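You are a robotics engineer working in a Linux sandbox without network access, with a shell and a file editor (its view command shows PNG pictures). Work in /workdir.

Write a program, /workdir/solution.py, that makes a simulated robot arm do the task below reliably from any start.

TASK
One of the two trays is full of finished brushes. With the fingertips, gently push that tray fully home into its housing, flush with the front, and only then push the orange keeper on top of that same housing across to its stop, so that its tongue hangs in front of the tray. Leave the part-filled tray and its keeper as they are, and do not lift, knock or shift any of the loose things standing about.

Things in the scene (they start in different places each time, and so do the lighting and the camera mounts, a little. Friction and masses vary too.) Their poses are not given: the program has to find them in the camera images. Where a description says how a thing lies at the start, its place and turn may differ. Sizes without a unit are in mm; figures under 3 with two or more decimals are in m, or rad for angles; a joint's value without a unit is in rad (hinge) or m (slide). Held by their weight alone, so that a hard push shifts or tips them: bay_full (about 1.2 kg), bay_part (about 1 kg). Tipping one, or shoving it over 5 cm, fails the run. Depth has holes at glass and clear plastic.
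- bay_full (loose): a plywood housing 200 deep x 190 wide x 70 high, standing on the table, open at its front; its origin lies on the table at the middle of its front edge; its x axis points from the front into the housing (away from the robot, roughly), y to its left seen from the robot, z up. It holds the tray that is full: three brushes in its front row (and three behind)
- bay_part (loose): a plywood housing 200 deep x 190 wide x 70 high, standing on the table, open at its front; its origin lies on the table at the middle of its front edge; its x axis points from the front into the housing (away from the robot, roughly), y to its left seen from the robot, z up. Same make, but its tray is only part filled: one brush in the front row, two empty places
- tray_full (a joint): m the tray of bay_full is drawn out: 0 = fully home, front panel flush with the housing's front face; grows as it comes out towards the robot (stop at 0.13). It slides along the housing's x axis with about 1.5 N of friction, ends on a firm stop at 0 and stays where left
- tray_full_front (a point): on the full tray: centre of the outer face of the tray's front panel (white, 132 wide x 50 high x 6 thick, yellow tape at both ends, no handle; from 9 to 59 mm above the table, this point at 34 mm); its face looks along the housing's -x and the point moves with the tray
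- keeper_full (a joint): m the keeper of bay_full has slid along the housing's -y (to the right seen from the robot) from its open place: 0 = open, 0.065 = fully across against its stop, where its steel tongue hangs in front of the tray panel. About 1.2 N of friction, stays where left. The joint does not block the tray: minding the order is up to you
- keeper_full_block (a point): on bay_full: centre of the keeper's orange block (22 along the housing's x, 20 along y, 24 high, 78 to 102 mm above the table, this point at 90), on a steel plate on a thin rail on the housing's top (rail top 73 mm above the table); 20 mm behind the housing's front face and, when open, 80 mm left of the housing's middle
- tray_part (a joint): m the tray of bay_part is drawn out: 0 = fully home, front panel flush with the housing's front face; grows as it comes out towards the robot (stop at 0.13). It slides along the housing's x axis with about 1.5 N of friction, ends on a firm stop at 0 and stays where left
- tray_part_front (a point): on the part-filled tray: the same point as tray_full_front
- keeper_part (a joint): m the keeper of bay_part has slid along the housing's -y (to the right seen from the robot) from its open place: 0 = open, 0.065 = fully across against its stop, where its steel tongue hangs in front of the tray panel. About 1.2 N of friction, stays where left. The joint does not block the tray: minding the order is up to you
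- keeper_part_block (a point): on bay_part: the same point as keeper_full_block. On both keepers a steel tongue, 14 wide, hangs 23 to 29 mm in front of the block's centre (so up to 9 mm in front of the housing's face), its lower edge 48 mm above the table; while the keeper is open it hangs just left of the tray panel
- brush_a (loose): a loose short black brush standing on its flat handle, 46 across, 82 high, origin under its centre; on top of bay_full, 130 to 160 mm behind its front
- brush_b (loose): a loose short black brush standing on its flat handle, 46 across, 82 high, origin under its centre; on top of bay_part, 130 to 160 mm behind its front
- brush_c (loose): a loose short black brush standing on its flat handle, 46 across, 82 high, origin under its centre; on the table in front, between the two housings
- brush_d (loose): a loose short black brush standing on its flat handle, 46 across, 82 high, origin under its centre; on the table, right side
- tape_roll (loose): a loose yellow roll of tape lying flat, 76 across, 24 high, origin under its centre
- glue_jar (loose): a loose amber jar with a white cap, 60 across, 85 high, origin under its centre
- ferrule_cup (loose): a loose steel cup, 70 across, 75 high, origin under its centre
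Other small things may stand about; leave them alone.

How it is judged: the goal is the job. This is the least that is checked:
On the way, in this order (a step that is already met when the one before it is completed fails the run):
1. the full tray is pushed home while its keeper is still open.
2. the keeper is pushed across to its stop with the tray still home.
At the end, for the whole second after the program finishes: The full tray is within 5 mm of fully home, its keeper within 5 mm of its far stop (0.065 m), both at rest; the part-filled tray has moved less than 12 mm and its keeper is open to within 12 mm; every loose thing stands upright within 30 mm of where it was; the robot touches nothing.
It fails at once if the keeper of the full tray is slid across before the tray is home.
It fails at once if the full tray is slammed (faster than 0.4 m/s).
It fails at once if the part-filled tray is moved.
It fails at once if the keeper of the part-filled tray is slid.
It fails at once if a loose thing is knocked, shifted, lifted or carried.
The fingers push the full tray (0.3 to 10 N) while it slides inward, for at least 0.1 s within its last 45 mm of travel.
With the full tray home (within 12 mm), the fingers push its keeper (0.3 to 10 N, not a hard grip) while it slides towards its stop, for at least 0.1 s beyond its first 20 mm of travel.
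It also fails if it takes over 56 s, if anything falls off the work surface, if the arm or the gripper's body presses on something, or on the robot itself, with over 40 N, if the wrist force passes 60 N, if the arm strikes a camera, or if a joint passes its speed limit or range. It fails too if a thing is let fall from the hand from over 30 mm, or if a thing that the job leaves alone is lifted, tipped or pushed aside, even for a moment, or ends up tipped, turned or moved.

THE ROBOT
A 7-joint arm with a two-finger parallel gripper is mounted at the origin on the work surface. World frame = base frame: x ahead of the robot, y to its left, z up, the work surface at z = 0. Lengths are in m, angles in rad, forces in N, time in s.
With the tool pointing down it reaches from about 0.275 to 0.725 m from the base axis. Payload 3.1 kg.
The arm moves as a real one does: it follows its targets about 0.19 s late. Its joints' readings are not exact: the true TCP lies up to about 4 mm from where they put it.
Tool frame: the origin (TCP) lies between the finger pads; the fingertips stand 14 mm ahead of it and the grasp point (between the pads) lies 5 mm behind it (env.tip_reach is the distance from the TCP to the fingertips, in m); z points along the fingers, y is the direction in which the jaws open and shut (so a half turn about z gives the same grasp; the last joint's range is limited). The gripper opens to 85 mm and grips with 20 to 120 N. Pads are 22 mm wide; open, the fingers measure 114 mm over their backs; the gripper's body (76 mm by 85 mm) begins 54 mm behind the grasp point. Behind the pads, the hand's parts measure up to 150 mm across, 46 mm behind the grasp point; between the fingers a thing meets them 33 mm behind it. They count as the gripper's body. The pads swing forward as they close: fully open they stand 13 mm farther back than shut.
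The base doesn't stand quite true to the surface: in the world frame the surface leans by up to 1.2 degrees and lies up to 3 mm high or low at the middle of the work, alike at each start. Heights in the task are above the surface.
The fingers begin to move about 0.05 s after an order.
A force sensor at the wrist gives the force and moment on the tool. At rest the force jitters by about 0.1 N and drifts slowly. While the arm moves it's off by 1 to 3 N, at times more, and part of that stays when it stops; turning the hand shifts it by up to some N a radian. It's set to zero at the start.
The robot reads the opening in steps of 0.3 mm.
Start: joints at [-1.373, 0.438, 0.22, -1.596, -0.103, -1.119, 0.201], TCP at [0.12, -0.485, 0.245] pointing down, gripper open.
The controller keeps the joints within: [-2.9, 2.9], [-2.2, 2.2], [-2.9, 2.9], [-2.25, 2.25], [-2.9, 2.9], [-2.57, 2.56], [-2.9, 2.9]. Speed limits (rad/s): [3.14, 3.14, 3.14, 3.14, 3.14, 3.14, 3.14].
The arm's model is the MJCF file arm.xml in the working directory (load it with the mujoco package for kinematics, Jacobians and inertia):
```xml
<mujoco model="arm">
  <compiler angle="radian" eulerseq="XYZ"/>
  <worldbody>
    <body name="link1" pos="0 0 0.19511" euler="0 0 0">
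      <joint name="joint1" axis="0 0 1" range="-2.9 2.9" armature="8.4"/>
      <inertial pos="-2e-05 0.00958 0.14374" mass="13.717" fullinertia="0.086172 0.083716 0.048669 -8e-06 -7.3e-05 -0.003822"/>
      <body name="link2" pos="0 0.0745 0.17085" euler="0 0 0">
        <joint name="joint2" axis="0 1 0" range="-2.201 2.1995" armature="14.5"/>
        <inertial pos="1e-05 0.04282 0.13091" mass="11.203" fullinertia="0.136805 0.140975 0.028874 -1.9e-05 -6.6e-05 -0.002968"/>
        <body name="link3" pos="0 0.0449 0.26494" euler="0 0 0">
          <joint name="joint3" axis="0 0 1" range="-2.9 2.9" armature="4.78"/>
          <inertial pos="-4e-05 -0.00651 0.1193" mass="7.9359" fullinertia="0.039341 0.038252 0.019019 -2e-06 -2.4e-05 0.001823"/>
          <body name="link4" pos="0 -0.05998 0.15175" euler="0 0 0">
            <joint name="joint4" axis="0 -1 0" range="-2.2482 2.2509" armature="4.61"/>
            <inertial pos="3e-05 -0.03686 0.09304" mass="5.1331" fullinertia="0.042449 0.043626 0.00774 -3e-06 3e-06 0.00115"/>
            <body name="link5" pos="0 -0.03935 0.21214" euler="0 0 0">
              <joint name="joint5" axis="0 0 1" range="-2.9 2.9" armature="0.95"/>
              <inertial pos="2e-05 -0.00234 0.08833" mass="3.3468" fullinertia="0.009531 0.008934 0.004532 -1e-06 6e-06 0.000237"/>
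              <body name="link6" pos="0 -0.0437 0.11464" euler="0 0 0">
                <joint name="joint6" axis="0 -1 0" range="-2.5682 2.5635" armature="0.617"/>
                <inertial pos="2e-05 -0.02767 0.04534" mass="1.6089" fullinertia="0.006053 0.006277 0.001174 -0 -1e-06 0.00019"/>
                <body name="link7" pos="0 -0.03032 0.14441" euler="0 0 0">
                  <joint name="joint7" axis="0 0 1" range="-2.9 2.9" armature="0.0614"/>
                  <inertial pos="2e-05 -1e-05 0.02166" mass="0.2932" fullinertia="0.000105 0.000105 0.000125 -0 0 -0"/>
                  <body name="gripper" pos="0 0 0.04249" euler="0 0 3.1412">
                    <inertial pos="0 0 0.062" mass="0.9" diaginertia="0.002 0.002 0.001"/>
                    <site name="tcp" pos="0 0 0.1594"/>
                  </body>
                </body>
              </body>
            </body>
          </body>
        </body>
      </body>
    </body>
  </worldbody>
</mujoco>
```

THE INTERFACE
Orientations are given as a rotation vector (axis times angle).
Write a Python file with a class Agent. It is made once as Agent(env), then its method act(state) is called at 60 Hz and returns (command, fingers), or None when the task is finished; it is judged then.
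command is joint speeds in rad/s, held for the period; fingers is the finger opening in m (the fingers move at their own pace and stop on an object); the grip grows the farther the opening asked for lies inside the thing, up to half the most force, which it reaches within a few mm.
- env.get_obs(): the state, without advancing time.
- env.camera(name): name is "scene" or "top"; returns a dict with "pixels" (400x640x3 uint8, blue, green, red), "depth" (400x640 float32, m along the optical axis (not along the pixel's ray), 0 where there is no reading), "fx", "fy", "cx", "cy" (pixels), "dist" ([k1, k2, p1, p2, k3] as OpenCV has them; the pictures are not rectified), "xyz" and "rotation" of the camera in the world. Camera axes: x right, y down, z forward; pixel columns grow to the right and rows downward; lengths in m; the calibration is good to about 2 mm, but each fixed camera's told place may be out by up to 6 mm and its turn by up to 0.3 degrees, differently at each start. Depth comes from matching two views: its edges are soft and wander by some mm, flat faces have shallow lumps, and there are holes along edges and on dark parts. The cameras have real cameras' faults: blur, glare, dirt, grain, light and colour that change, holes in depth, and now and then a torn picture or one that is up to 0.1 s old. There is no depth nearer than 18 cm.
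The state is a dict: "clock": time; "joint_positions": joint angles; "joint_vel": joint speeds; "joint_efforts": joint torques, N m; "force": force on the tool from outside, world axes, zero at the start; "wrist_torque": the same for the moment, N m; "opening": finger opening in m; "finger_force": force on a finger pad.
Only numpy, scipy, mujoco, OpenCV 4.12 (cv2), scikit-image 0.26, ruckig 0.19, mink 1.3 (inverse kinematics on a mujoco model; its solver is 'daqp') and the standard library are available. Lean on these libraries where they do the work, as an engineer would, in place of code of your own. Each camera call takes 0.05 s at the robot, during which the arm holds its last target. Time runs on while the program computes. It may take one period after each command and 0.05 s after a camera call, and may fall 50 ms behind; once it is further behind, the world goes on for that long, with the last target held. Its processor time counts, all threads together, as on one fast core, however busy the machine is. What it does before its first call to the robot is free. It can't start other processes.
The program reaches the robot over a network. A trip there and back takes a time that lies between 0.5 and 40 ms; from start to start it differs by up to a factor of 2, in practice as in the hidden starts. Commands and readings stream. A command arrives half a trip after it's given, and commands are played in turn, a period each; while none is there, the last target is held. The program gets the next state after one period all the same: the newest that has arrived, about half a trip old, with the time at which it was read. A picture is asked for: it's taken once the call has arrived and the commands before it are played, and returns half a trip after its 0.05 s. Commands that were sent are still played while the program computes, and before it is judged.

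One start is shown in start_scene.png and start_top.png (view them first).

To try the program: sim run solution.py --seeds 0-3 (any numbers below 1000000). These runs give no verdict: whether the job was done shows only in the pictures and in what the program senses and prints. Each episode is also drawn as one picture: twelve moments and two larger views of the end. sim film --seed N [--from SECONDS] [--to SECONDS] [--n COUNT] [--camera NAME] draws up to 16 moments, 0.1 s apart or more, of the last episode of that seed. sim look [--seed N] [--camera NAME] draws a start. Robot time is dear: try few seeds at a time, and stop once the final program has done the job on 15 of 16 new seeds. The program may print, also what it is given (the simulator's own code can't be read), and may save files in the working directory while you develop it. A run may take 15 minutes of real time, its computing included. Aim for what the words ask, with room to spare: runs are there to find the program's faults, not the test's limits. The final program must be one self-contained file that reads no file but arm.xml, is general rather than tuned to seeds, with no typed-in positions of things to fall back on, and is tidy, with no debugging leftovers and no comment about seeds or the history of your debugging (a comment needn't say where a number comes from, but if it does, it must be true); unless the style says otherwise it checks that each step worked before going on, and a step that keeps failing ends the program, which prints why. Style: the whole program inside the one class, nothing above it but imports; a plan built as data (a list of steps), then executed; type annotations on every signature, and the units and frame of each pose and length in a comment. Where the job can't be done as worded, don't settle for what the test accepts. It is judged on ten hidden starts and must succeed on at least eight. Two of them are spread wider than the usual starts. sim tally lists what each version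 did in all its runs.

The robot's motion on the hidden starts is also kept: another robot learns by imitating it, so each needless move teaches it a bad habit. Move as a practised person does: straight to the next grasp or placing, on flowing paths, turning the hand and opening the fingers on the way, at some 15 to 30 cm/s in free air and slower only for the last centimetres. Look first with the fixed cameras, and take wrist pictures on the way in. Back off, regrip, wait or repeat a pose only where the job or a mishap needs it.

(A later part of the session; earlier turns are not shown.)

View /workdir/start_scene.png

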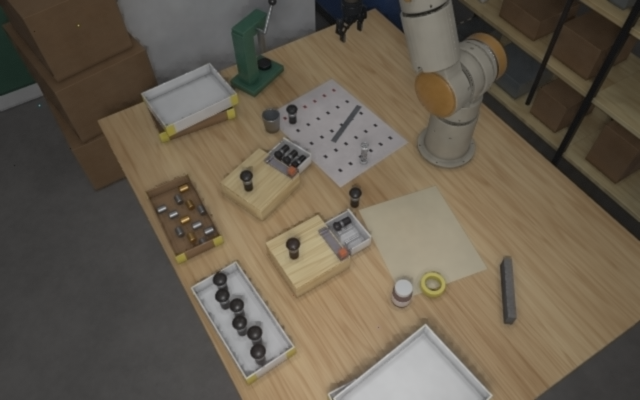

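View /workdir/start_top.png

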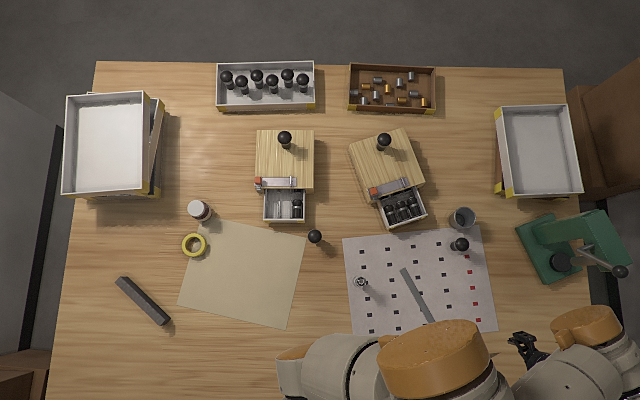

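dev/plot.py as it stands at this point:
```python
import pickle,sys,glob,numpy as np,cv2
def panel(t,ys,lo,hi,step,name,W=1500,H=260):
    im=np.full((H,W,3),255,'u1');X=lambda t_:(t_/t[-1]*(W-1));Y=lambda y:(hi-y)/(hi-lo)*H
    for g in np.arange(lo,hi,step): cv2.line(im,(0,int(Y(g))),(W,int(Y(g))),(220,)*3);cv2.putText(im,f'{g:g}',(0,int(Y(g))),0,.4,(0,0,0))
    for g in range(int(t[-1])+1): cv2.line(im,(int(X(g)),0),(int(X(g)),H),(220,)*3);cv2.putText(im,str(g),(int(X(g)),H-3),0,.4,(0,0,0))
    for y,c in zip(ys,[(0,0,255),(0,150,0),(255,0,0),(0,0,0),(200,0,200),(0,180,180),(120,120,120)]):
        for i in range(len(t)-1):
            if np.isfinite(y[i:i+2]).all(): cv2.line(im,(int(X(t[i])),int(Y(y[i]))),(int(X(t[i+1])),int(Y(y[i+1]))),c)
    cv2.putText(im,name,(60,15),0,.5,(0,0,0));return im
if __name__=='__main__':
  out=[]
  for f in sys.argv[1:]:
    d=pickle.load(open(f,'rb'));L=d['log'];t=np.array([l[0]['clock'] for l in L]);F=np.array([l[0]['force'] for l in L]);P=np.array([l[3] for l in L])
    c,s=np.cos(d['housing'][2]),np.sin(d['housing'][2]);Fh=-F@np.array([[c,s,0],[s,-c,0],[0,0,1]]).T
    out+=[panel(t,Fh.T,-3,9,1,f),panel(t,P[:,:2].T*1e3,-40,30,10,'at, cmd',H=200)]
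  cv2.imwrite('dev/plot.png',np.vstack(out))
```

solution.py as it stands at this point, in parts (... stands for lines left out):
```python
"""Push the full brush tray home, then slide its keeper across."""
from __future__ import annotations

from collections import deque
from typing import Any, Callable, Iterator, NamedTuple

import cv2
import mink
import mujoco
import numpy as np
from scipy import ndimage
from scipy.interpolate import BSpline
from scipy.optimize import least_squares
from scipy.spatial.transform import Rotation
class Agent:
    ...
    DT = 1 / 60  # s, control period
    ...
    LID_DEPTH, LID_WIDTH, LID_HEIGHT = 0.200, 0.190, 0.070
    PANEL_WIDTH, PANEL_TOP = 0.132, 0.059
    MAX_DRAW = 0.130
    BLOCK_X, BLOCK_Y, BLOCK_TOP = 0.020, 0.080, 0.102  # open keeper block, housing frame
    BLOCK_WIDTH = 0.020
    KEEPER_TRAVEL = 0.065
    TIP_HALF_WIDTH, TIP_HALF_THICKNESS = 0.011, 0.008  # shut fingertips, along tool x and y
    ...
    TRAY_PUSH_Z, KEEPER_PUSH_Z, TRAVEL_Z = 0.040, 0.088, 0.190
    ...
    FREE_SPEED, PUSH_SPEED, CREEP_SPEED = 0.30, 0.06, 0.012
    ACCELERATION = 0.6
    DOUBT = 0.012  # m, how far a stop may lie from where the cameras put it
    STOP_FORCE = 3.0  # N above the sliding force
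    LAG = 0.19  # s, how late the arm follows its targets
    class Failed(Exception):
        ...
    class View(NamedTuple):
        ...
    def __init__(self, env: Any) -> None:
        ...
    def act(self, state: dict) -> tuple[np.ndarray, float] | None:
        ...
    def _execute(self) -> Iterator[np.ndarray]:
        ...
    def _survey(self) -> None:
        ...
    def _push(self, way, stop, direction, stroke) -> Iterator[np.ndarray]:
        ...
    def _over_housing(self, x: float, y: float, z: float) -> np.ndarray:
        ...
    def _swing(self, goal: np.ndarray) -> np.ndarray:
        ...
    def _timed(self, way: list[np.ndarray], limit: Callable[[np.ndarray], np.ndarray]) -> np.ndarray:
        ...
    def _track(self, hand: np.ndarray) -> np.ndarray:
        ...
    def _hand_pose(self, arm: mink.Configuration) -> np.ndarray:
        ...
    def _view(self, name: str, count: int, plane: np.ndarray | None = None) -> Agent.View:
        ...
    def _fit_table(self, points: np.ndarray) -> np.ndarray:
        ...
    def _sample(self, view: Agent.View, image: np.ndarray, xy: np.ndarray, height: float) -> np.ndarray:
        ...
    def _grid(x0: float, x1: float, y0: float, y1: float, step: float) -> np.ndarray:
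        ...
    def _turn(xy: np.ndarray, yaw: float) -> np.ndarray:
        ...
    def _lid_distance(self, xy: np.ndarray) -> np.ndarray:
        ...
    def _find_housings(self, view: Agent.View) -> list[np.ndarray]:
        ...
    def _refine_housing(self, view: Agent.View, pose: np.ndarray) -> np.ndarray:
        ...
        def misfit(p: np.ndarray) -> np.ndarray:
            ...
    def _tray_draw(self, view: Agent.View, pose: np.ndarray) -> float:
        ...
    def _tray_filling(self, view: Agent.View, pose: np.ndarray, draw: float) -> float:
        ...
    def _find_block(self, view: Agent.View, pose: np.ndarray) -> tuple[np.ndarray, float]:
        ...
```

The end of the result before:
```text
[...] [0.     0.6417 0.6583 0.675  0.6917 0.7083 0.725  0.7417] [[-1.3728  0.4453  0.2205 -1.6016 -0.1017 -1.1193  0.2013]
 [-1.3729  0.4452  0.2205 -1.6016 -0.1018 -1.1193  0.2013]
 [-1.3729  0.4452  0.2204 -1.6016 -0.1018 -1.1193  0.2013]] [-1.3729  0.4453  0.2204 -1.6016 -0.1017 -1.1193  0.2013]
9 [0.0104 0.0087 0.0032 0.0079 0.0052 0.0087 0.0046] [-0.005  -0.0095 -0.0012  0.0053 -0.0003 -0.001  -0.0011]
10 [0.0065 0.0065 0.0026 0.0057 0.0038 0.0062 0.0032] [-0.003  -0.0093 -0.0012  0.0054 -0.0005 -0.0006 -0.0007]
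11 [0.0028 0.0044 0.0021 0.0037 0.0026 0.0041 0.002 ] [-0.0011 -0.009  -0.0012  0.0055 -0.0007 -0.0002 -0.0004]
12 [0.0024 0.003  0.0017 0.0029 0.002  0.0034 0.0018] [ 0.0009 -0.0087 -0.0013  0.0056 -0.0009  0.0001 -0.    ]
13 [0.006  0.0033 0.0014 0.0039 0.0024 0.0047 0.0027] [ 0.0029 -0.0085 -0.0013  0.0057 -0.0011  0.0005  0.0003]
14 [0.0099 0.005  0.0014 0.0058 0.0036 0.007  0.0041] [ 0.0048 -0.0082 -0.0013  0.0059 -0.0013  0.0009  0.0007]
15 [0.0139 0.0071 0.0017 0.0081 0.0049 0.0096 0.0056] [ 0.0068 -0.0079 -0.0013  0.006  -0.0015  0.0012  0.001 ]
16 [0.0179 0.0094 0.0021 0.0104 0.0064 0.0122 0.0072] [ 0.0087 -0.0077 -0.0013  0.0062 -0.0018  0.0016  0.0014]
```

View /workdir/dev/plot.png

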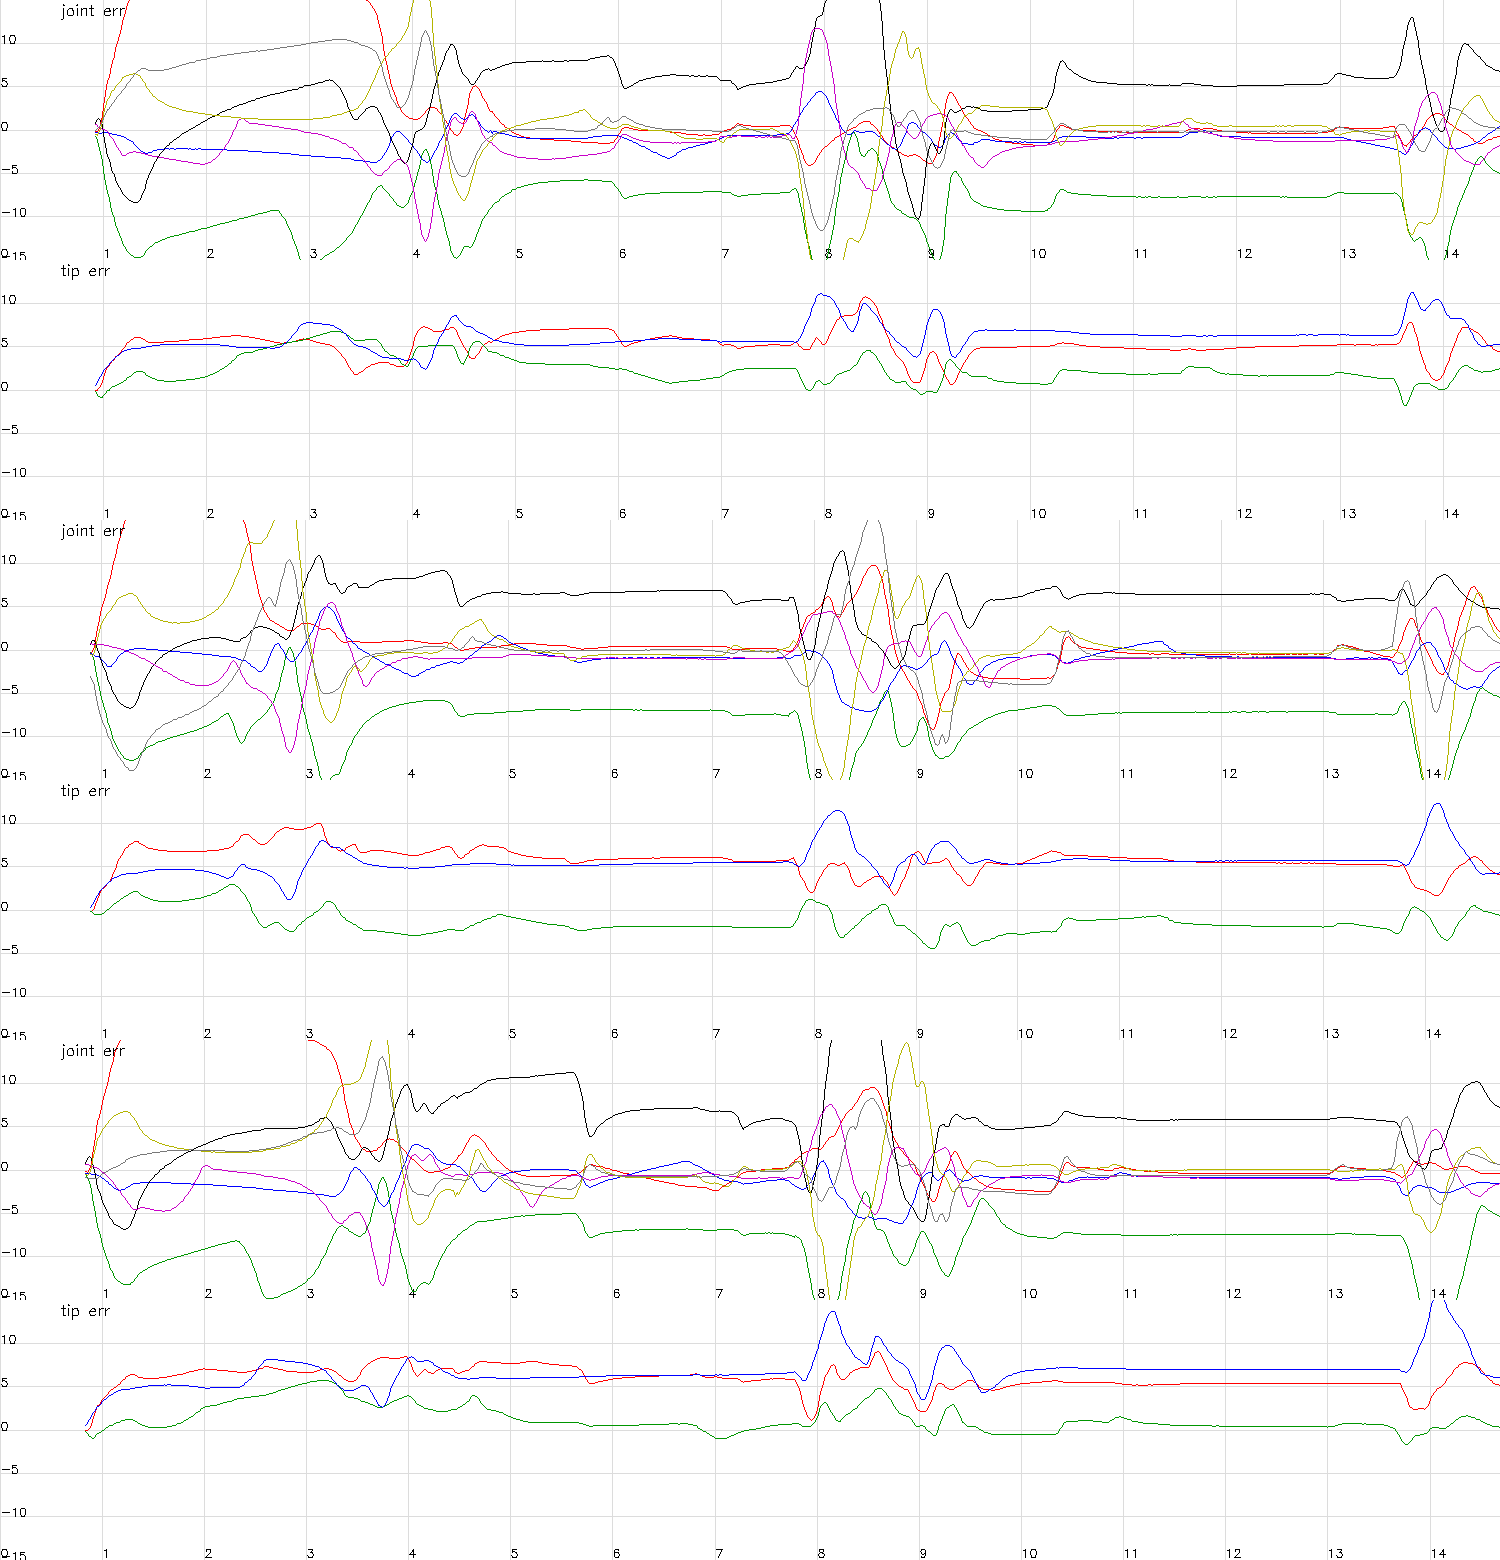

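```bash
cd /workdir; cat > solution.py <<'E'
"""Push the full brush tray home, then slide its keeper across."""
from __future__ import annotations

from typing import Any, Callable, Iterable, Iterator, NamedTuple

import cv2
import mink
import mujoco
import numpy as np
from scipy import ndimage
from scipy.interpolate import BSpline
from scipy.optimize import least_squares
from scipy.spatial.transform import Rotation


class Agent:
    """Finds the full tray with the fixed cameras and makes two pushes with the fingers shut.

    Units are m, rad, s and N throughout. Frames:
      world    the robot's base frame.
      housing  origin on the table at the middle of the front edge; x inward, y left, z up.
    A housing pose is (x, y, yaw) in the world. A hand pose is (x, y, z, yaw, lean) in the world:
    the middle of the fingertips, the hand's heading, and the angle from straight down by which
    the fingers point along that heading.
    """

    DT = 1 / 60  # s, control period
    START_JOINTS = (-1.373, 0.438, 0.22, -1.596, -0.103, -1.119, 0.201)  # rad
    ATTEMPTS = 3  # per step

    # Sizes, m, housing frame.
    LID_DEPTH, LID_WIDTH, LID_HEIGHT = 0.200, 0.190, 0.070
    PANEL_WIDTH, PANEL_TOP = 0.132, 0.059
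    MAX_DRAW = 0.130
    BLOCK_X, BLOCK_Y, BLOCK_TOP, BLOCK_WIDTH = 0.020, 0.080, 0.102, 0.020  # keeper open
    KEEPER_TRAVEL = 0.065
    # Half sizes of the shut fingertips, m, along the tool's x and y.
    TIP_HALF_WIDTH, TIP_HALF_THICKNESS = 0.011, 0.008

    # Fingertip heights above the table, m.
    TRAY_Z, KEEPER_Z, OVER_KEEPER_Z, TRAVEL_Z = 0.038, 0.087, 0.135, 0.190
    # Fingertip speeds, m/s, and acceleration, m/s^2.
    FREE_SPEED, PUSH_SPEED, CREEP_SPEED = 0.28, 0.05, 0.010
    ACCELERATION = 0.7

    # Pushing: m along the push, and N against it.
    RUN_UP = 0.020  # straight run before the expected touch
    SEEN_DOUBT = 0.013  # how far a stop may lie from where the cameras put it
    FELT_DOUBT = 0.005  # the same, once the first touch has been felt
    TOUCH_RISE, STOP_RISE = 0.7, 0.6  # least rise in force at the touch and at the stop
    MOST_FORCE = 9.0

    class Failed(Exception):
        """A step did not work; the message says why."""

    class Step(NamedTuple):
        """One step of the plan: `do` gives joint speeds, rad/s; either part may raise Failed."""

        name: str
        do: Callable[[], Iterable[np.ndarray]]
        check: Callable[[], None]

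    class Push(NamedTuple):
        """A straight push with the fingertips; m, housing frame."""

        way: list[tuple[float, float, float]]  # control points of the path to the run-up
        touch: tuple[float, float, float]  # fingertips at the expected first touch
        direction: tuple[float, float, float]  # unit vector
        stroke: float  # from the first touch to the stop

    class View(NamedTuple):
        """What one camera sees."""

        pixels: np.ndarray  # blue, green, red
        points: np.ndarray  # per pixel: world x, y and height above the table, m; NaN if unknown
        plane: np.ndarray  # the table in the world, (a, b, c) of z = a x + b y + c, m
        camera: dict[str, Any]  # calibration

    def __init__(self, env: Any) -> None:
        self.env = env
        model = mujoco.MjModel.from_xml_path("arm.xml")
        self.target = mink.Configuration(model)  # the joints as commanded
        self.actual = mink.Configuration(model)  # the joints as read
        self.hand_task = mink.FrameTask("tcp", "site", position_cost=1.0, orientation_cost=0.3)
        self.posture_task = mink.PostureTask(model, cost=[0, 0, 0.02, 0, 0.003, 0, 0], gain=0.02)
        self.limits = [
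            mink.ConfigurationLimit(model, min_distance_from_limits=0.02),
            mink.VelocityLimit(model, {model.joint(i).name: 1.5 for i in range(model.njnt)}),
        ]
        self.state: dict[str, Any] = {}
        self.hand = np.zeros(5)  # hand pose last commanded
        self.housing = np.zeros(3)  # housing pose of the full tray's housing
        self.table = np.zeros(3)  # plane, as in View
        self.draw = 0.0  # m, how far the full tray stands out
        self.lane = 0.0  # m, housing y at which the tray is pushed
        self.keeper = 0.0  # m, how far its keeper has slid
        self.arrived = False  # whether the last push reached its stop
        self.open_block: np.ndarray | None = None  # m, world xy of the block in the scene camera
        self.scene_plane = np.zeros(3)  # the table as the scene camera sees it
        self.plan = [
            self.Step("find the full tray", self._survey, self._check_survey),
            self.Step("push the tray home", self._close_tray, self._check_tray),
            self.Step("push the keeper across", self._close_keeper, self._check_keeper),
        ]
        self.commands = self._execute()

    def act(self, state: dict[str, Any]) -> tuple[np.ndarray, float] | None:
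        """Joint speeds, rad/s, and finger opening, m; None once the plan has ended."""
        self.state = state
        speeds = next(self.commands, None)
        return None if speeds is None else (speeds, 0.0)

    # ------------------------------------------------------------------ the plan

    def _execute(self) -> Iterator[np.ndarray]:
        """Run the plan, checking each step; a step that keeps failing ends the program."""
        joints = self.state["joint_positions"]
        # At rest the arm hangs a little below its first target, and speeds add to that target.
        if np.allclose(joints, self.START_JOINTS, atol=0.02):
            joints = np.array(self.START_JOINTS)
        self.target.update(joints)
        self.posture_task.set_target(joints)
        self.hand = self._hand_pose(self.target)
        for step in self.plan:
            for _ in range(self.ATTEMPTS):
                try:
                    yield from step.do()
                    step.check()
                    break
                except self.Failed as reason:
                    print(f"Could not {step.name}: {reason}.")
            else:
                print(f"Stopping after {self.ATTEMPTS} attempts to {step.name}.")
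                return
        print("The full tray is home and its keeper is across.")

    def _survey(self) -> Iterable[np.ndarray]:
        """Locate the full tray and its housing, without moving."""
        top, scene = self._view("top", 3), self._view("scene", 2)
        poses = self._find_housings(top)
        draws = [self._tray_draw(top, pose) for pose in poses]
        self.fillings = [self._tray_filling(top, pose, draw) for pose, draw in zip(poses, draws)]
        full = int(np.argmax(self.fillings))
        self.housing, self.draw = poses[full], draws[full]
        self.lane = self._clear_lane(top)
        # The two cameras' mounting errors are independent, so their estimates are blended.
        self.table, self.scene_plane = (top.plane + scene.plane) / 2, scene.plane
        self.open_block = self._find_block(scene, 0.05)
        if self.open_block is not None:
            self.housing[:2] += 0.4 * (self.open_block - self._to_world([self.BLOCK_X, self.BLOCK_Y], self.housing))
        return ()

    def _check_survey(self) -> None:
        if max(self.fillings) - min(self.fillings) < 0.15:
            raise self.Failed("the two trays look equally full")

    def _close_tray(self) -> Iterator[np.ndarray]:
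        """Swing over, come down in front of the panel and push it home."""
        x, y, z = -self.draw - self.TIP_HALF_WIDTH, self.lane, self.TRAY_Z  # m, housing frame
        behind = x - self.RUN_UP - 0.018
        way = [(behind, y, self.TRAVEL_Z), (behind, y, z + 0.03)] if self.hand[2] > self.LID_HEIGHT else [(behind, y, z)]
        yield from self._push(self.Push([*way, (behind, y, z)], (x, y, z), (1, 0, 0), self.draw))

    def _check_tray(self) -> None:
        if not self.arrived:
            raise self.Failed("its stop was not felt")
        # The fingertips rest on the flush panel, which tells just where the housing's front is.
        front = self._fingertips()[0] + self.TIP_HALF_WIDTH
        self.housing[:2] = self._to_world([front, 0], self.housing)

    def _close_keeper(self) -> Iterator[np.ndarray]:
        """Arc over the block, push it from its left to its stop, and lift the hand clear."""
        x, z, high = self.BLOCK_X, self.KEEPER_Z, self.OVER_KEEPER_Z  # m, housing frame
        y = self.BLOCK_Y - self.keeper + self.BLOCK_WIDTH / 2 + self.TIP_HALF_THICKNESS
        beside = y + self.RUN_UP + 0.014
        here = self._fingertips()
        way = [(-0.032, here[1], here[2] + 0.008), (-0.028, here[1] + 0.015, high)] if here[2] < z else []
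        way += [(x, beside - 0.005, high + 0.005), (x, beside, z)]
        yield from self._push(self.Push(way, (x, y, z), (0, -1, 0), self.KEEPER_TRAVEL - self.keeper))
        y = self._fingertips()[1] + 0.015
        yield from self._travel([(x, y, z + 0.004), (x - 0.005, y, high), (x - 0.04, y, high + 0.03)], 0.0)

    def _check_keeper(self) -> None:
        """The scene camera must see the block moved across; if it cannot tell, touch decides."""
        block = self._find_block(self._view("scene", 2, self.scene_plane), 0.0)
        if block is not None and self.open_block is not None:
            slid = -self._turn(block - self.open_block, -self.housing[2])[1]
            print("slid", slid)
            if slid < self.KEEPER_TRAVEL - 0.008:
                self.keeper = max(slid, 0.0)
                raise self.Failed(f"it has slid only {slid * 1000:.0f} mm")
        elif not self.arrived:
            raise self.Failed("its stop was neither felt nor seen")

    # ------------------------------------------------------------------ pushing

    def _push(self, push: Agent.Push) -> Iterator[np.ndarray]:
        """Flow into a straight push and creep on to its stop; sets `arrived`."""
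        touch, direction = np.array(push.touch), np.array(push.direction)
        against = -np.r_[self._turn(direction[:2], self.housing[2]), 0]  # world
        sent = -self.RUN_UP  # m past the expected touch, as commanded
        yield from self._travel([*push.way, touch + sent * direction], self.PUSH_SPEED)
        stop, doubt = push.stroke, self.SEEN_DOUBT
        places, forces = [], []
        sought = False
        self.arrived = False
        while sent < stop + doubt + 0.004:
            sent += self.DT * np.clip(self.CREEP_SPEED + 4.0 * (stop - doubt - sent), self.CREEP_SPEED, self.PUSH_SPEED)
            yield self._track(self._hand_at(touch + sent * direction))
            places.append((self._fingertips() - touch) @ direction)
            forces.append(self.state["force"] @ against)
            self.probe = (places[-1] - push.stroke, sent - push.stroke, forces[-1])
            if not sought and places[-1] > self.SEEN_DOUBT + 0.012:
                sought = True
                print("touch", self._first_touch(np.array(places), np.array(forces)))
            if places[-1] > stop - doubt and min(forces[-3:]) > np.median(forces[-45:-8]) + self.STOP_RISE:
                self.arrived = True
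                print("stop", places[-3] - push.stroke, forces[-1] - np.median(forces[-45:-8]))
                break
        for _ in range(12):
            yield self._track(self.hand)
            self.probe = ((self._fingertips() - touch) @ direction - push.stroke, sent - push.stroke, self.state["force"] @ against)

    def _first_touch(self, places: np.ndarray, forces: np.ndarray) -> float | None:
        n = 12
        rises = ndimage.correlate1d(forces, np.r_[-np.ones(n), np.ones(n)] / n, mode="reflect")
        rises[abs(places) > self.SEEN_DOUBT] = 0
        return places[rises.argmax()], rises.max()

    # ------------------------------------------------------------------ moving

    def _travel(self, way: list[Any], end_speed: float) -> Iterator[np.ndarray]:
        """Follow a smooth curve along control points (m, housing frame), ending at end_speed, m/s."""
        points = [self.hand, *map(self._hand_at, way)]
        if np.linalg.norm((points[1] - points[0])[:2]) > 0.2:  # a long move swings around the base
            middle = (points[0] + points[1]) / 2
            middle[:2] *= np.mean([np.linalg.norm(p[:2]) for p in points[:2]]) / np.linalg.norm(middle[:2])
            points.insert(1, middle)
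        curve = BSpline(np.r_[0, 0, 0, np.linspace(0, 1, len(points) - 2), 1, 1, 1], points, 3)
        u = np.linspace(0, 1, 600)
        first, second = curve(u, 1)[:, :3], curve(u, 2)[:, :3]
        curvature = np.linalg.norm(np.cross(first, second), axis=1) / (np.linalg.norm(first, axis=1) ** 3 + 1e-12)
        along = np.r_[0, np.cumsum(np.linalg.norm(np.diff(curve(u)[:, :3], axis=0), axis=1))]
        # Highest squared speed that the bends allow, then what speeding up and braking allow.
        squared = np.minimum(self.FREE_SPEED**2, self.ACCELERATION / (curvature + 1e-6))
        squared[[0, -1]] = 0, end_speed**2
        ramp = 2 * self.ACCELERATION * along
        squared = np.minimum.accumulate(squared - ramp) + ramp
        squared = np.minimum.accumulate((squared + ramp)[::-1])[::-1] - ramp
        speed = np.sqrt(np.maximum(squared, 1e-8))
        times = np.r_[0, np.cumsum(2 * np.diff(along) / (speed[1:] + speed[:-1]))]
        ticks = np.linspace(0, times[-1], int(times[-1] / self.DT) + 2)[1:]
        for hand in curve(np.interp(ticks, times, u)):
            yield self._track(hand)

    def _track(self, hand: np.ndarray) -> np.ndarray:
        """Joint speeds, rad/s, that take the commanded arm to a hand pose in one period."""
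        self.hand = hand
        turn = Rotation.from_euler("ZYX", [hand[3], -hand[4], np.pi]).as_matrix()
        tcp = hand[:3] - self.env.tip_reach * turn[:, 2]
        self.hand_task.set_target(mink.SE3.from_rotation_and_translation(mink.SO3.from_matrix(turn), tcp))
        speeds = mink.solve_ik(
            self.target, [self.hand_task, self.posture_task], self.DT, "daqp", damping=1e-4, limits=self.limits
        )
        self.target.integrate_inplace(speeds, self.DT)
        return speeds

    def _hand_at(self, point: Any) -> np.ndarray:
        """Hand pose with the fingertips at a point, m, housing frame.

        The lean keeps the knuckles off the housing and the wrist within the arm's reach.
        """
        xy = self._to_world(point[:2], self.housing)
        lean = np.interp(np.linalg.norm(xy), [0.30, 0.40, 0.56, 0.70, 0.80], np.radians([-14, 0, 12, 12, 24]))
        return np.r_[xy, self._table_z(xy, self.table) + point[2], self.housing[2], lean]

    def _hand_pose(self, arm: mink.Configuration) -> np.ndarray:
        """Hand pose of a joint configuration."""
        tcp = arm.get_transform_frame_to_world("tcp", "site")
        turn = tcp.rotation().as_matrix()
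        yaw, pitch, _ = Rotation.from_matrix(turn).as_euler("ZYX")
        return np.r_[tcp.translation() + self.env.tip_reach * turn[:, 2], yaw, -pitch]

    def _fingertips(self) -> np.ndarray:
        """Where the joint readings put the fingertips, m, housing frame."""
        self.actual.update(self.state["joint_positions"])
        tip = self._hand_pose(self.actual)
        return np.r_[self._to_housing(tip[:2], self.housing), tip[2] - self._table_z(tip[:2], self.table)]

    # ------------------------------------------------------------------ seeing

    def _view(self, name: str, count: int, plane: np.ndarray | None = None) -> Agent.View:
        """Merge `count` pictures; the table is fitted unless its plane is given."""
        shots = [self.env.camera(name) for _ in range(count)]
        camera = shots[0]
        depths = np.sort([shot["depth"] for shot in shots], axis=0)  # holes sort first
        median = np.minimum((count + (depths == 0).sum(0)) // 2, count - 1)
        depth = np.take_along_axis(depths, median[None], 0)[0]
        depth[depth == 0] = np.nan
        lens = np.array([[camera["fx"], 0, camera["cx"]], [0, camera["fy"], camera["cy"]], [0, 0, 1]])
        row, column = np.indices(depth.shape, dtype=np.float32)
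        to_world = Rotation.from_rotvec(camera["rotation"]).as_matrix() @ np.linalg.inv(lens)
        points = cv2.transform(cv2.merge([column * depth, row * depth, depth]), np.c_[to_world, camera["xyz"]])
        if plane is None:
            plane = self._fit_table(points[::3, ::3].reshape(-1, 3))
        points[..., 2] -= self._table_z(points[..., :2], plane)
        pixels = np.mean([shot["pixels"] for shot in shots], axis=0, dtype=np.float32)
        return self.View(pixels, points, plane, camera)

    def _fit_table(self, points: np.ndarray) -> np.ndarray:
        """Plane through the low points (m, world) of the area in front of the robot."""
        x, y, z = points.T
        points = points[(x > 0.25) & (x < 0.8) & (abs(y) < 0.45) & (abs(z) < 0.035)]
        if len(points) < 500:
            raise self.Failed("the table is not seen")
        basis = np.c_[points[:, :2], np.ones(len(points))]
        keep = np.ones(len(points), bool)
        for band in (0.015, 0.008, 0.005, 0.005):  # m
            plane = np.linalg.lstsq(basis[keep], points[keep, 2], rcond=None)[0]
            keep = abs(basis @ plane - points[:, 2]) < band
        return plane

    def _sample(self, view: Agent.View, image: np.ndarray, xy: np.ndarray, height: float) -> np.ndarray:
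        """Values of a per-pixel image where a grid of world xy, `height` above the table, falls; m."""
        camera = view.camera
        world = np.dstack([xy, self._table_z(xy, view.plane) + height])
        local = (world - camera["xyz"]) @ Rotation.from_rotvec(camera["rotation"]).as_matrix()
        pixel = local[..., :2] / local[..., 2:] * [camera["fx"], camera["fy"]] + [camera["cx"], camera["cy"]]
        return cv2.remap(image, pixel.astype(np.float32), None, cv2.INTER_LINEAR, borderMode=cv2.BORDER_REPLICATE)

    def _heights(self, view: Agent.View, xy: np.ndarray, height: float) -> np.ndarray:
        """Heights, m, of what the camera sees through a grid of world xy, `height` above the table."""
        return self._sample(view, np.ascontiguousarray(view.points[..., 2]), xy, height)

    def _find_housings(self, view: Agent.View) -> list[np.ndarray]:
        """Poses of the two best matches to a lid with a lower tray at its front."""
        cell = 0.008  # m
        world = self._grid((0.25, 1.05), (-0.62, 0.62), cell)
        seen = self._heights(view, world, self.LID_HEIGHT)
        lid = np.select([abs(seen - self.LID_HEIGHT) < 0.012, seen < self.LID_HEIGHT], [1, -1], 0)
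        layers = np.dstack([lid, (seen > 0.008) & (seen < self.PANEL_TOP)]).astype(np.float32)
        half = 21  # cells from a template's middle to its border
        patch = self._grid((-half * cell, half * cell), (-half * cell, half * cell), cell)
        middle = np.array([self.LID_DEPTH / 2, 0])  # m, housing frame
        yaws = np.radians(np.arange(-60, 61, 5))
        scores = []
        for yaw in yaws:
            local = self._turn(patch, -yaw) + middle
            edge = self._lid_distance(local)
            inside, rim = edge < 0, (edge >= 0) & (edge < 0.02)
            tray = (abs(local[..., 0] + 0.03) < 0.03) & (abs(local[..., 1]) < self.PANEL_WIDTH / 2)
            template = np.dstack([0.5 * inside / inside.sum() - 0.3 * rim / rim.sum(), 0.2 * tray / tray.sum()])
            scores.append(cv2.matchTemplate(layers, template.astype(np.float32), cv2.TM_CCORR))
        scores, centres = np.array(scores), world[half:-half, half:-half]
        poses = []
        for _ in range(2):
            k, i, j = np.unravel_index(scores.argmax(), scores.shape)
            if scores[k, i, j] < 0.5:
                raise self.Failed("two housings are not seen")
            poses.append(self._refine_housing(view, np.r_[centres[i, j] - self._turn(middle, yaws[k]), yaws[k]]))
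            scores[:, np.linalg.norm(centres - centres[i, j], axis=-1) < 0.17] = -1
        return poses

    def _refine_housing(self, view: Agent.View, pose: np.ndarray) -> np.ndarray:
        """Housing pose from a fit of the lid's outline, starting from a rough pose."""
        local = self._grid((-0.02, 0.22), (-0.115, 0.115), 0.003)
        world = self._to_world(local, pose)
        seen = self._heights(view, world, self.LID_HEIGHT)
        use = (abs(self._lid_distance(local)) < 0.018) & (seen < self.LID_HEIGHT + 0.012)
        world, on_lid = world[use], np.clip((seen[use] - 0.045) / 0.02, 0, 1)

        def misfit(guess: np.ndarray) -> np.ndarray:
            """The guess is a housing pose and a margin, m, by which blur widens the lid."""
            edge = self._lid_distance(self._to_housing(world, guess)) - guess[3]
            return 0.5 - 0.5 * np.tanh(edge / 0.003) - on_lid

        fit = least_squares(misfit, np.r_[pose, 0], x_scale=[1, 1, 10, 1], loss="soft_l1", f_scale=0.3, max_nfev=15)
        return fit.x[:3]

    def _tray_draw(self, view: Agent.View, pose: np.ndarray) -> float:
        """How far, m, the tray's panel stands in front of the housing at `pose`."""
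        local = self._grid((-self.MAX_DRAW - 0.015, -0.01), (-0.055, 0.055), 0.001)
        seen = self._heights(view, self._to_world(local, pose), self.PANEL_TOP)
        panel = (seen > 0.04).sum(1) > 0.6 * np.isfinite(seen).sum(1)
        if not panel.any():
            raise self.Failed("a tray's front panel is not seen")
        return float(-local[panel.argmax(), 0, 0])

    def _tray_filling(self, view: Agent.View, pose: np.ndarray, draw: float) -> float:
        """Share of the tray's front row in which its floor is covered; draw in m."""
        local = self._grid((-draw + 0.018, -draw + np.clip(draw - 0.012, 0.024, 0.06)), (-0.052, 0.052), 0.002)
        seen = self._heights(view, self._to_world(local, pose), 0.04)
        return float(1 - np.mean(seen < 0.026))  # holes in depth count as black brushes

    def _clear_lane(self, view: Agent.View) -> float:
        """Housing y, m, nearest the panel's middle at which the fingers keep clear of other things."""
        height = view.points[..., 2]
        x, y = self._to_housing(view.points[(height > 0.035) & (height < 0.15), :2], self.housing).T
        own = (x > -self.draw - 0.012) & (abs(y) < self.PANEL_WIDTH / 2 + 0.012)
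        near = ~own & (x > -self.draw - 0.09) & (x < -self.draw + 0.02)
        lanes = np.arange(-0.04, 0.021, 0.005)  # farther left, the hand would near the keeper
        gaps = np.sort(np.c_[abs(y[near] - lanes[:, None]), np.ones((len(lanes), 5))], axis=1)
        room = np.minimum(gaps[:, 4], 0.065)  # the four nearest points may be strays
        return float(lanes[np.argmax(room - 0.1 * abs(lanes))])

    def _find_block(self, view: Agent.View, rightmost: float) -> np.ndarray | None:
        """World xy, m, of the orange block, sought on its rail to the left of housing y `rightmost`."""
        cell = 0.002  # m
        world = self._to_world(self._grid((-0.015, 0.055), (rightmost - 0.02, 0.115), cell), self.housing)
        colour = self._sample(view, view.pixels, world, self.BLOCK_TOP - 0.004)
        redness = ndimage.gaussian_filter(np.log((colour[..., 2] + 3) / (colour[..., 1] + 3)), 0.003 / cell)
        contrast = redness - np.percentile(redness, 75)
        if contrast.max() < 0.12:
            return None
        labels, _ = ndimage.label(contrast > 0.5 * contrast.max())
        return world[labels == labels.flat[contrast.argmax()]].mean(0)

    # ------------------------------------------------------------------ geometry

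    def _lid_distance(self, xy: np.ndarray) -> np.ndarray:
        """Distance, m, from the lid's outline of points in the housing frame; negative inside."""
        along = abs(xy[..., 0] - self.LID_DEPTH / 2) - self.LID_DEPTH / 2
        return np.maximum(along, abs(xy[..., 1]) - self.LID_WIDTH / 2)

    def _to_world(self, xy: Any, pose: np.ndarray) -> np.ndarray:
        """World xy, m, of points given in the frame of the housing at `pose`."""
        return self._turn(np.asarray(xy), pose[2]) + pose[:2]

    def _to_housing(self, xy: np.ndarray, pose: np.ndarray) -> np.ndarray:
        """World xy, m, expressed in the frame of the housing at `pose`."""
        return self._turn(xy - pose[:2], -pose[2])

    @staticmethod
    def _turn(xy: np.ndarray, yaw: float) -> np.ndarray:
        """Plane vectors turned by yaw, rad."""
        cos, sin = np.cos(yaw), np.sin(yaw)
        return xy @ np.array([[cos, sin], [-sin, cos]])

    @staticmethod
    def _table_z(xy: np.ndarray, plane: np.ndarray) -> np.ndarray:
        """World z, m, of the table under world xy."""
        return xy @ plane[:2] + plane[2]

    @staticmethod
    def _grid(xs: tuple[float, float], ys: tuple[float, float], cell: float) -> np.ndarray:
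        """Regular grid of xy over two closed ranges, m; x grows along the first axis."""
        axes = [np.arange(low, high + cell / 2, cell) for low, high in (xs, ys)]
        return np.dstack(np.meshgrid(*axes, indexing="ij"))
E
cat solution.py dev/tail.py > dev/logged.py; sim run dev/logged.py --seeds 1-6 | tee dev/out.txt; python dev/plot.py $(grep -o 'data/r.*pkl' dev/out.txt | head -4)
```

View /workdir/dev/plot.png

```text
seed 1: ran (14.44 s, 0.42 s of it while the program computed)
  peaks (forces smoothed over 0.04 s; joint_speed as a share of its limit): {'wrist_N': 3.78, 'joint_speed': 0.23}
  printed:
    touch (np.float64(0.002422543263457644), np.float64(2.1093045363873073))
    stop 0.00518303758852634 2.251443528109416
    touch (np.float64(0.0032386727088178774), np.float64(1.620240478356067))
    stop 0.0034297439179022393 0.9670102108708165
    slid 0.06945523581135095
    The full tray is home and its keeper is across.
    /workdir/data/r1799215543.483.pkl
seed 2: ran (18.01 s, 0.38 s of it while the program computed)
  peaks (forces smoothed over 0.04 s; joint_speed as a share of its limit): {'wrist_N': 6.69, 'joint_speed': 0.2}
  printed:
    touch (np.float64(0.0077309686218976215), np.float64(2.1899720343037945))
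    stop 0.006413856720165131 2.2655841569862902
    touch (np.float64(-0.008026238658721874), np.float64(1.5702748278416327))
    stop -0.008131428463434585 1.917673362979699
    slid 0.05554274385408413
    Could not push the keeper across: it has slid only 56 mm.
    stop -0.006050954552504845 1.765320360164645
    slid 0.05700731432011452
    The full tray is home and its keeper is across.
    /workdir/data/r1799215549.047.pkl
seed 3: ran (13.67 s, 0.42 s of it while the program computed)
  peaks (forces smoothed over 0.04 s; joint_speed as a share of its limit): {'wrist_N': 5.03, 'joint_speed': 0.18}
  printed:
    touch (np.float64(0.0014265727207099094), np.float64(1.8097865084416567))
    stop 0.0021250018956038286 2.2315836463898107
    touch (np.float64(-0.004245407077063765), np.float64(1.545910251556815))
    stop -0.004363424371490808 1.113624261557137
    slid 0.06515295055821373
    The full tray is home and its keeper is across.
    /workdir/data/r1799215548.648.pkl
seed 4: ran (15.12 s, 0.41 s of it while the program computed)
  peaks (forces smoothed over 0.04 s; joint_speed as a share of its limit): {'wrist_N': 6.55, 'joint_speed': 0.2}
  printed:
    touch (np.float64(0.010071795914939105), np.float64(2.0326517528105814))
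    stop 0.00950498077795603 2.7795041731535424
    touch (np.float64(-0.006349903454597586), np.float64(1.1780257593269963))
    stop -0.006817034314894839 1.5307142272340866
    slid 0.0680692690894242
    The full tray is home and its keeper is across.
    /workdir/data/r1799215550.882.pkl
seed 5: ran (13.8 s, 0.11 s of it while the program computed)
  peaks (forces smoothed over 0.04 s; joint_speed as a share of its limit): {'wrist_N': 4.38, 'joint_speed': 0.24}
  printed:
    touch (np.float64(0.002517877915412123), np.float64(1.9795778074716264))
    stop 0.006008390345240214 2.2960650404531746
    touch (np.float64(-0.00682753071889608), np.float64(1.1785940070929786))
    stop -0.00643946639801575 1.5031265583136109
    slid 0.06811157865659957
    The full tray is home and its keeper is across.
    /workdir/data/r1799215582.188.pkl
seed 6: ran (14.57 s, 0.17 s of it while the program computed)
  peaks (forces smoothed over 0.04 s; joint_speed as a share of its limit): {'wrist_N': 5.53, 'joint_speed': 0.29}
  printed:
    touch (np.float64(-0.004268836144795604), np.float64(1.598450821366522))
    stop 0.001148446418265392 3.9388609723782326
    touch (np.float64(-0.007810851403251412), np.float64(1.1267371915260376))
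    stop -0.008335795396178527 1.3950681054230065
    slid 0.06780085106382981
    The full tray is home and its keeper is across.
    /workdir/data/r1799215586.804.pkl
seed 1 drawn, picture: /workdir/pics/film_17_1.png
seed 2 drawn, picture: /workdir/pics/film_17_2.png
seed 3 drawn, picture: /workdir/pics/film_17_3.png
seed 4 drawn, picture: /workdir/pics/film_17_4.png
seed 5 drawn, picture: /workdir/pics/film_17_5.png
seed 6 drawn, picture: /workdir/pics/film_17_6.png
6 run
```

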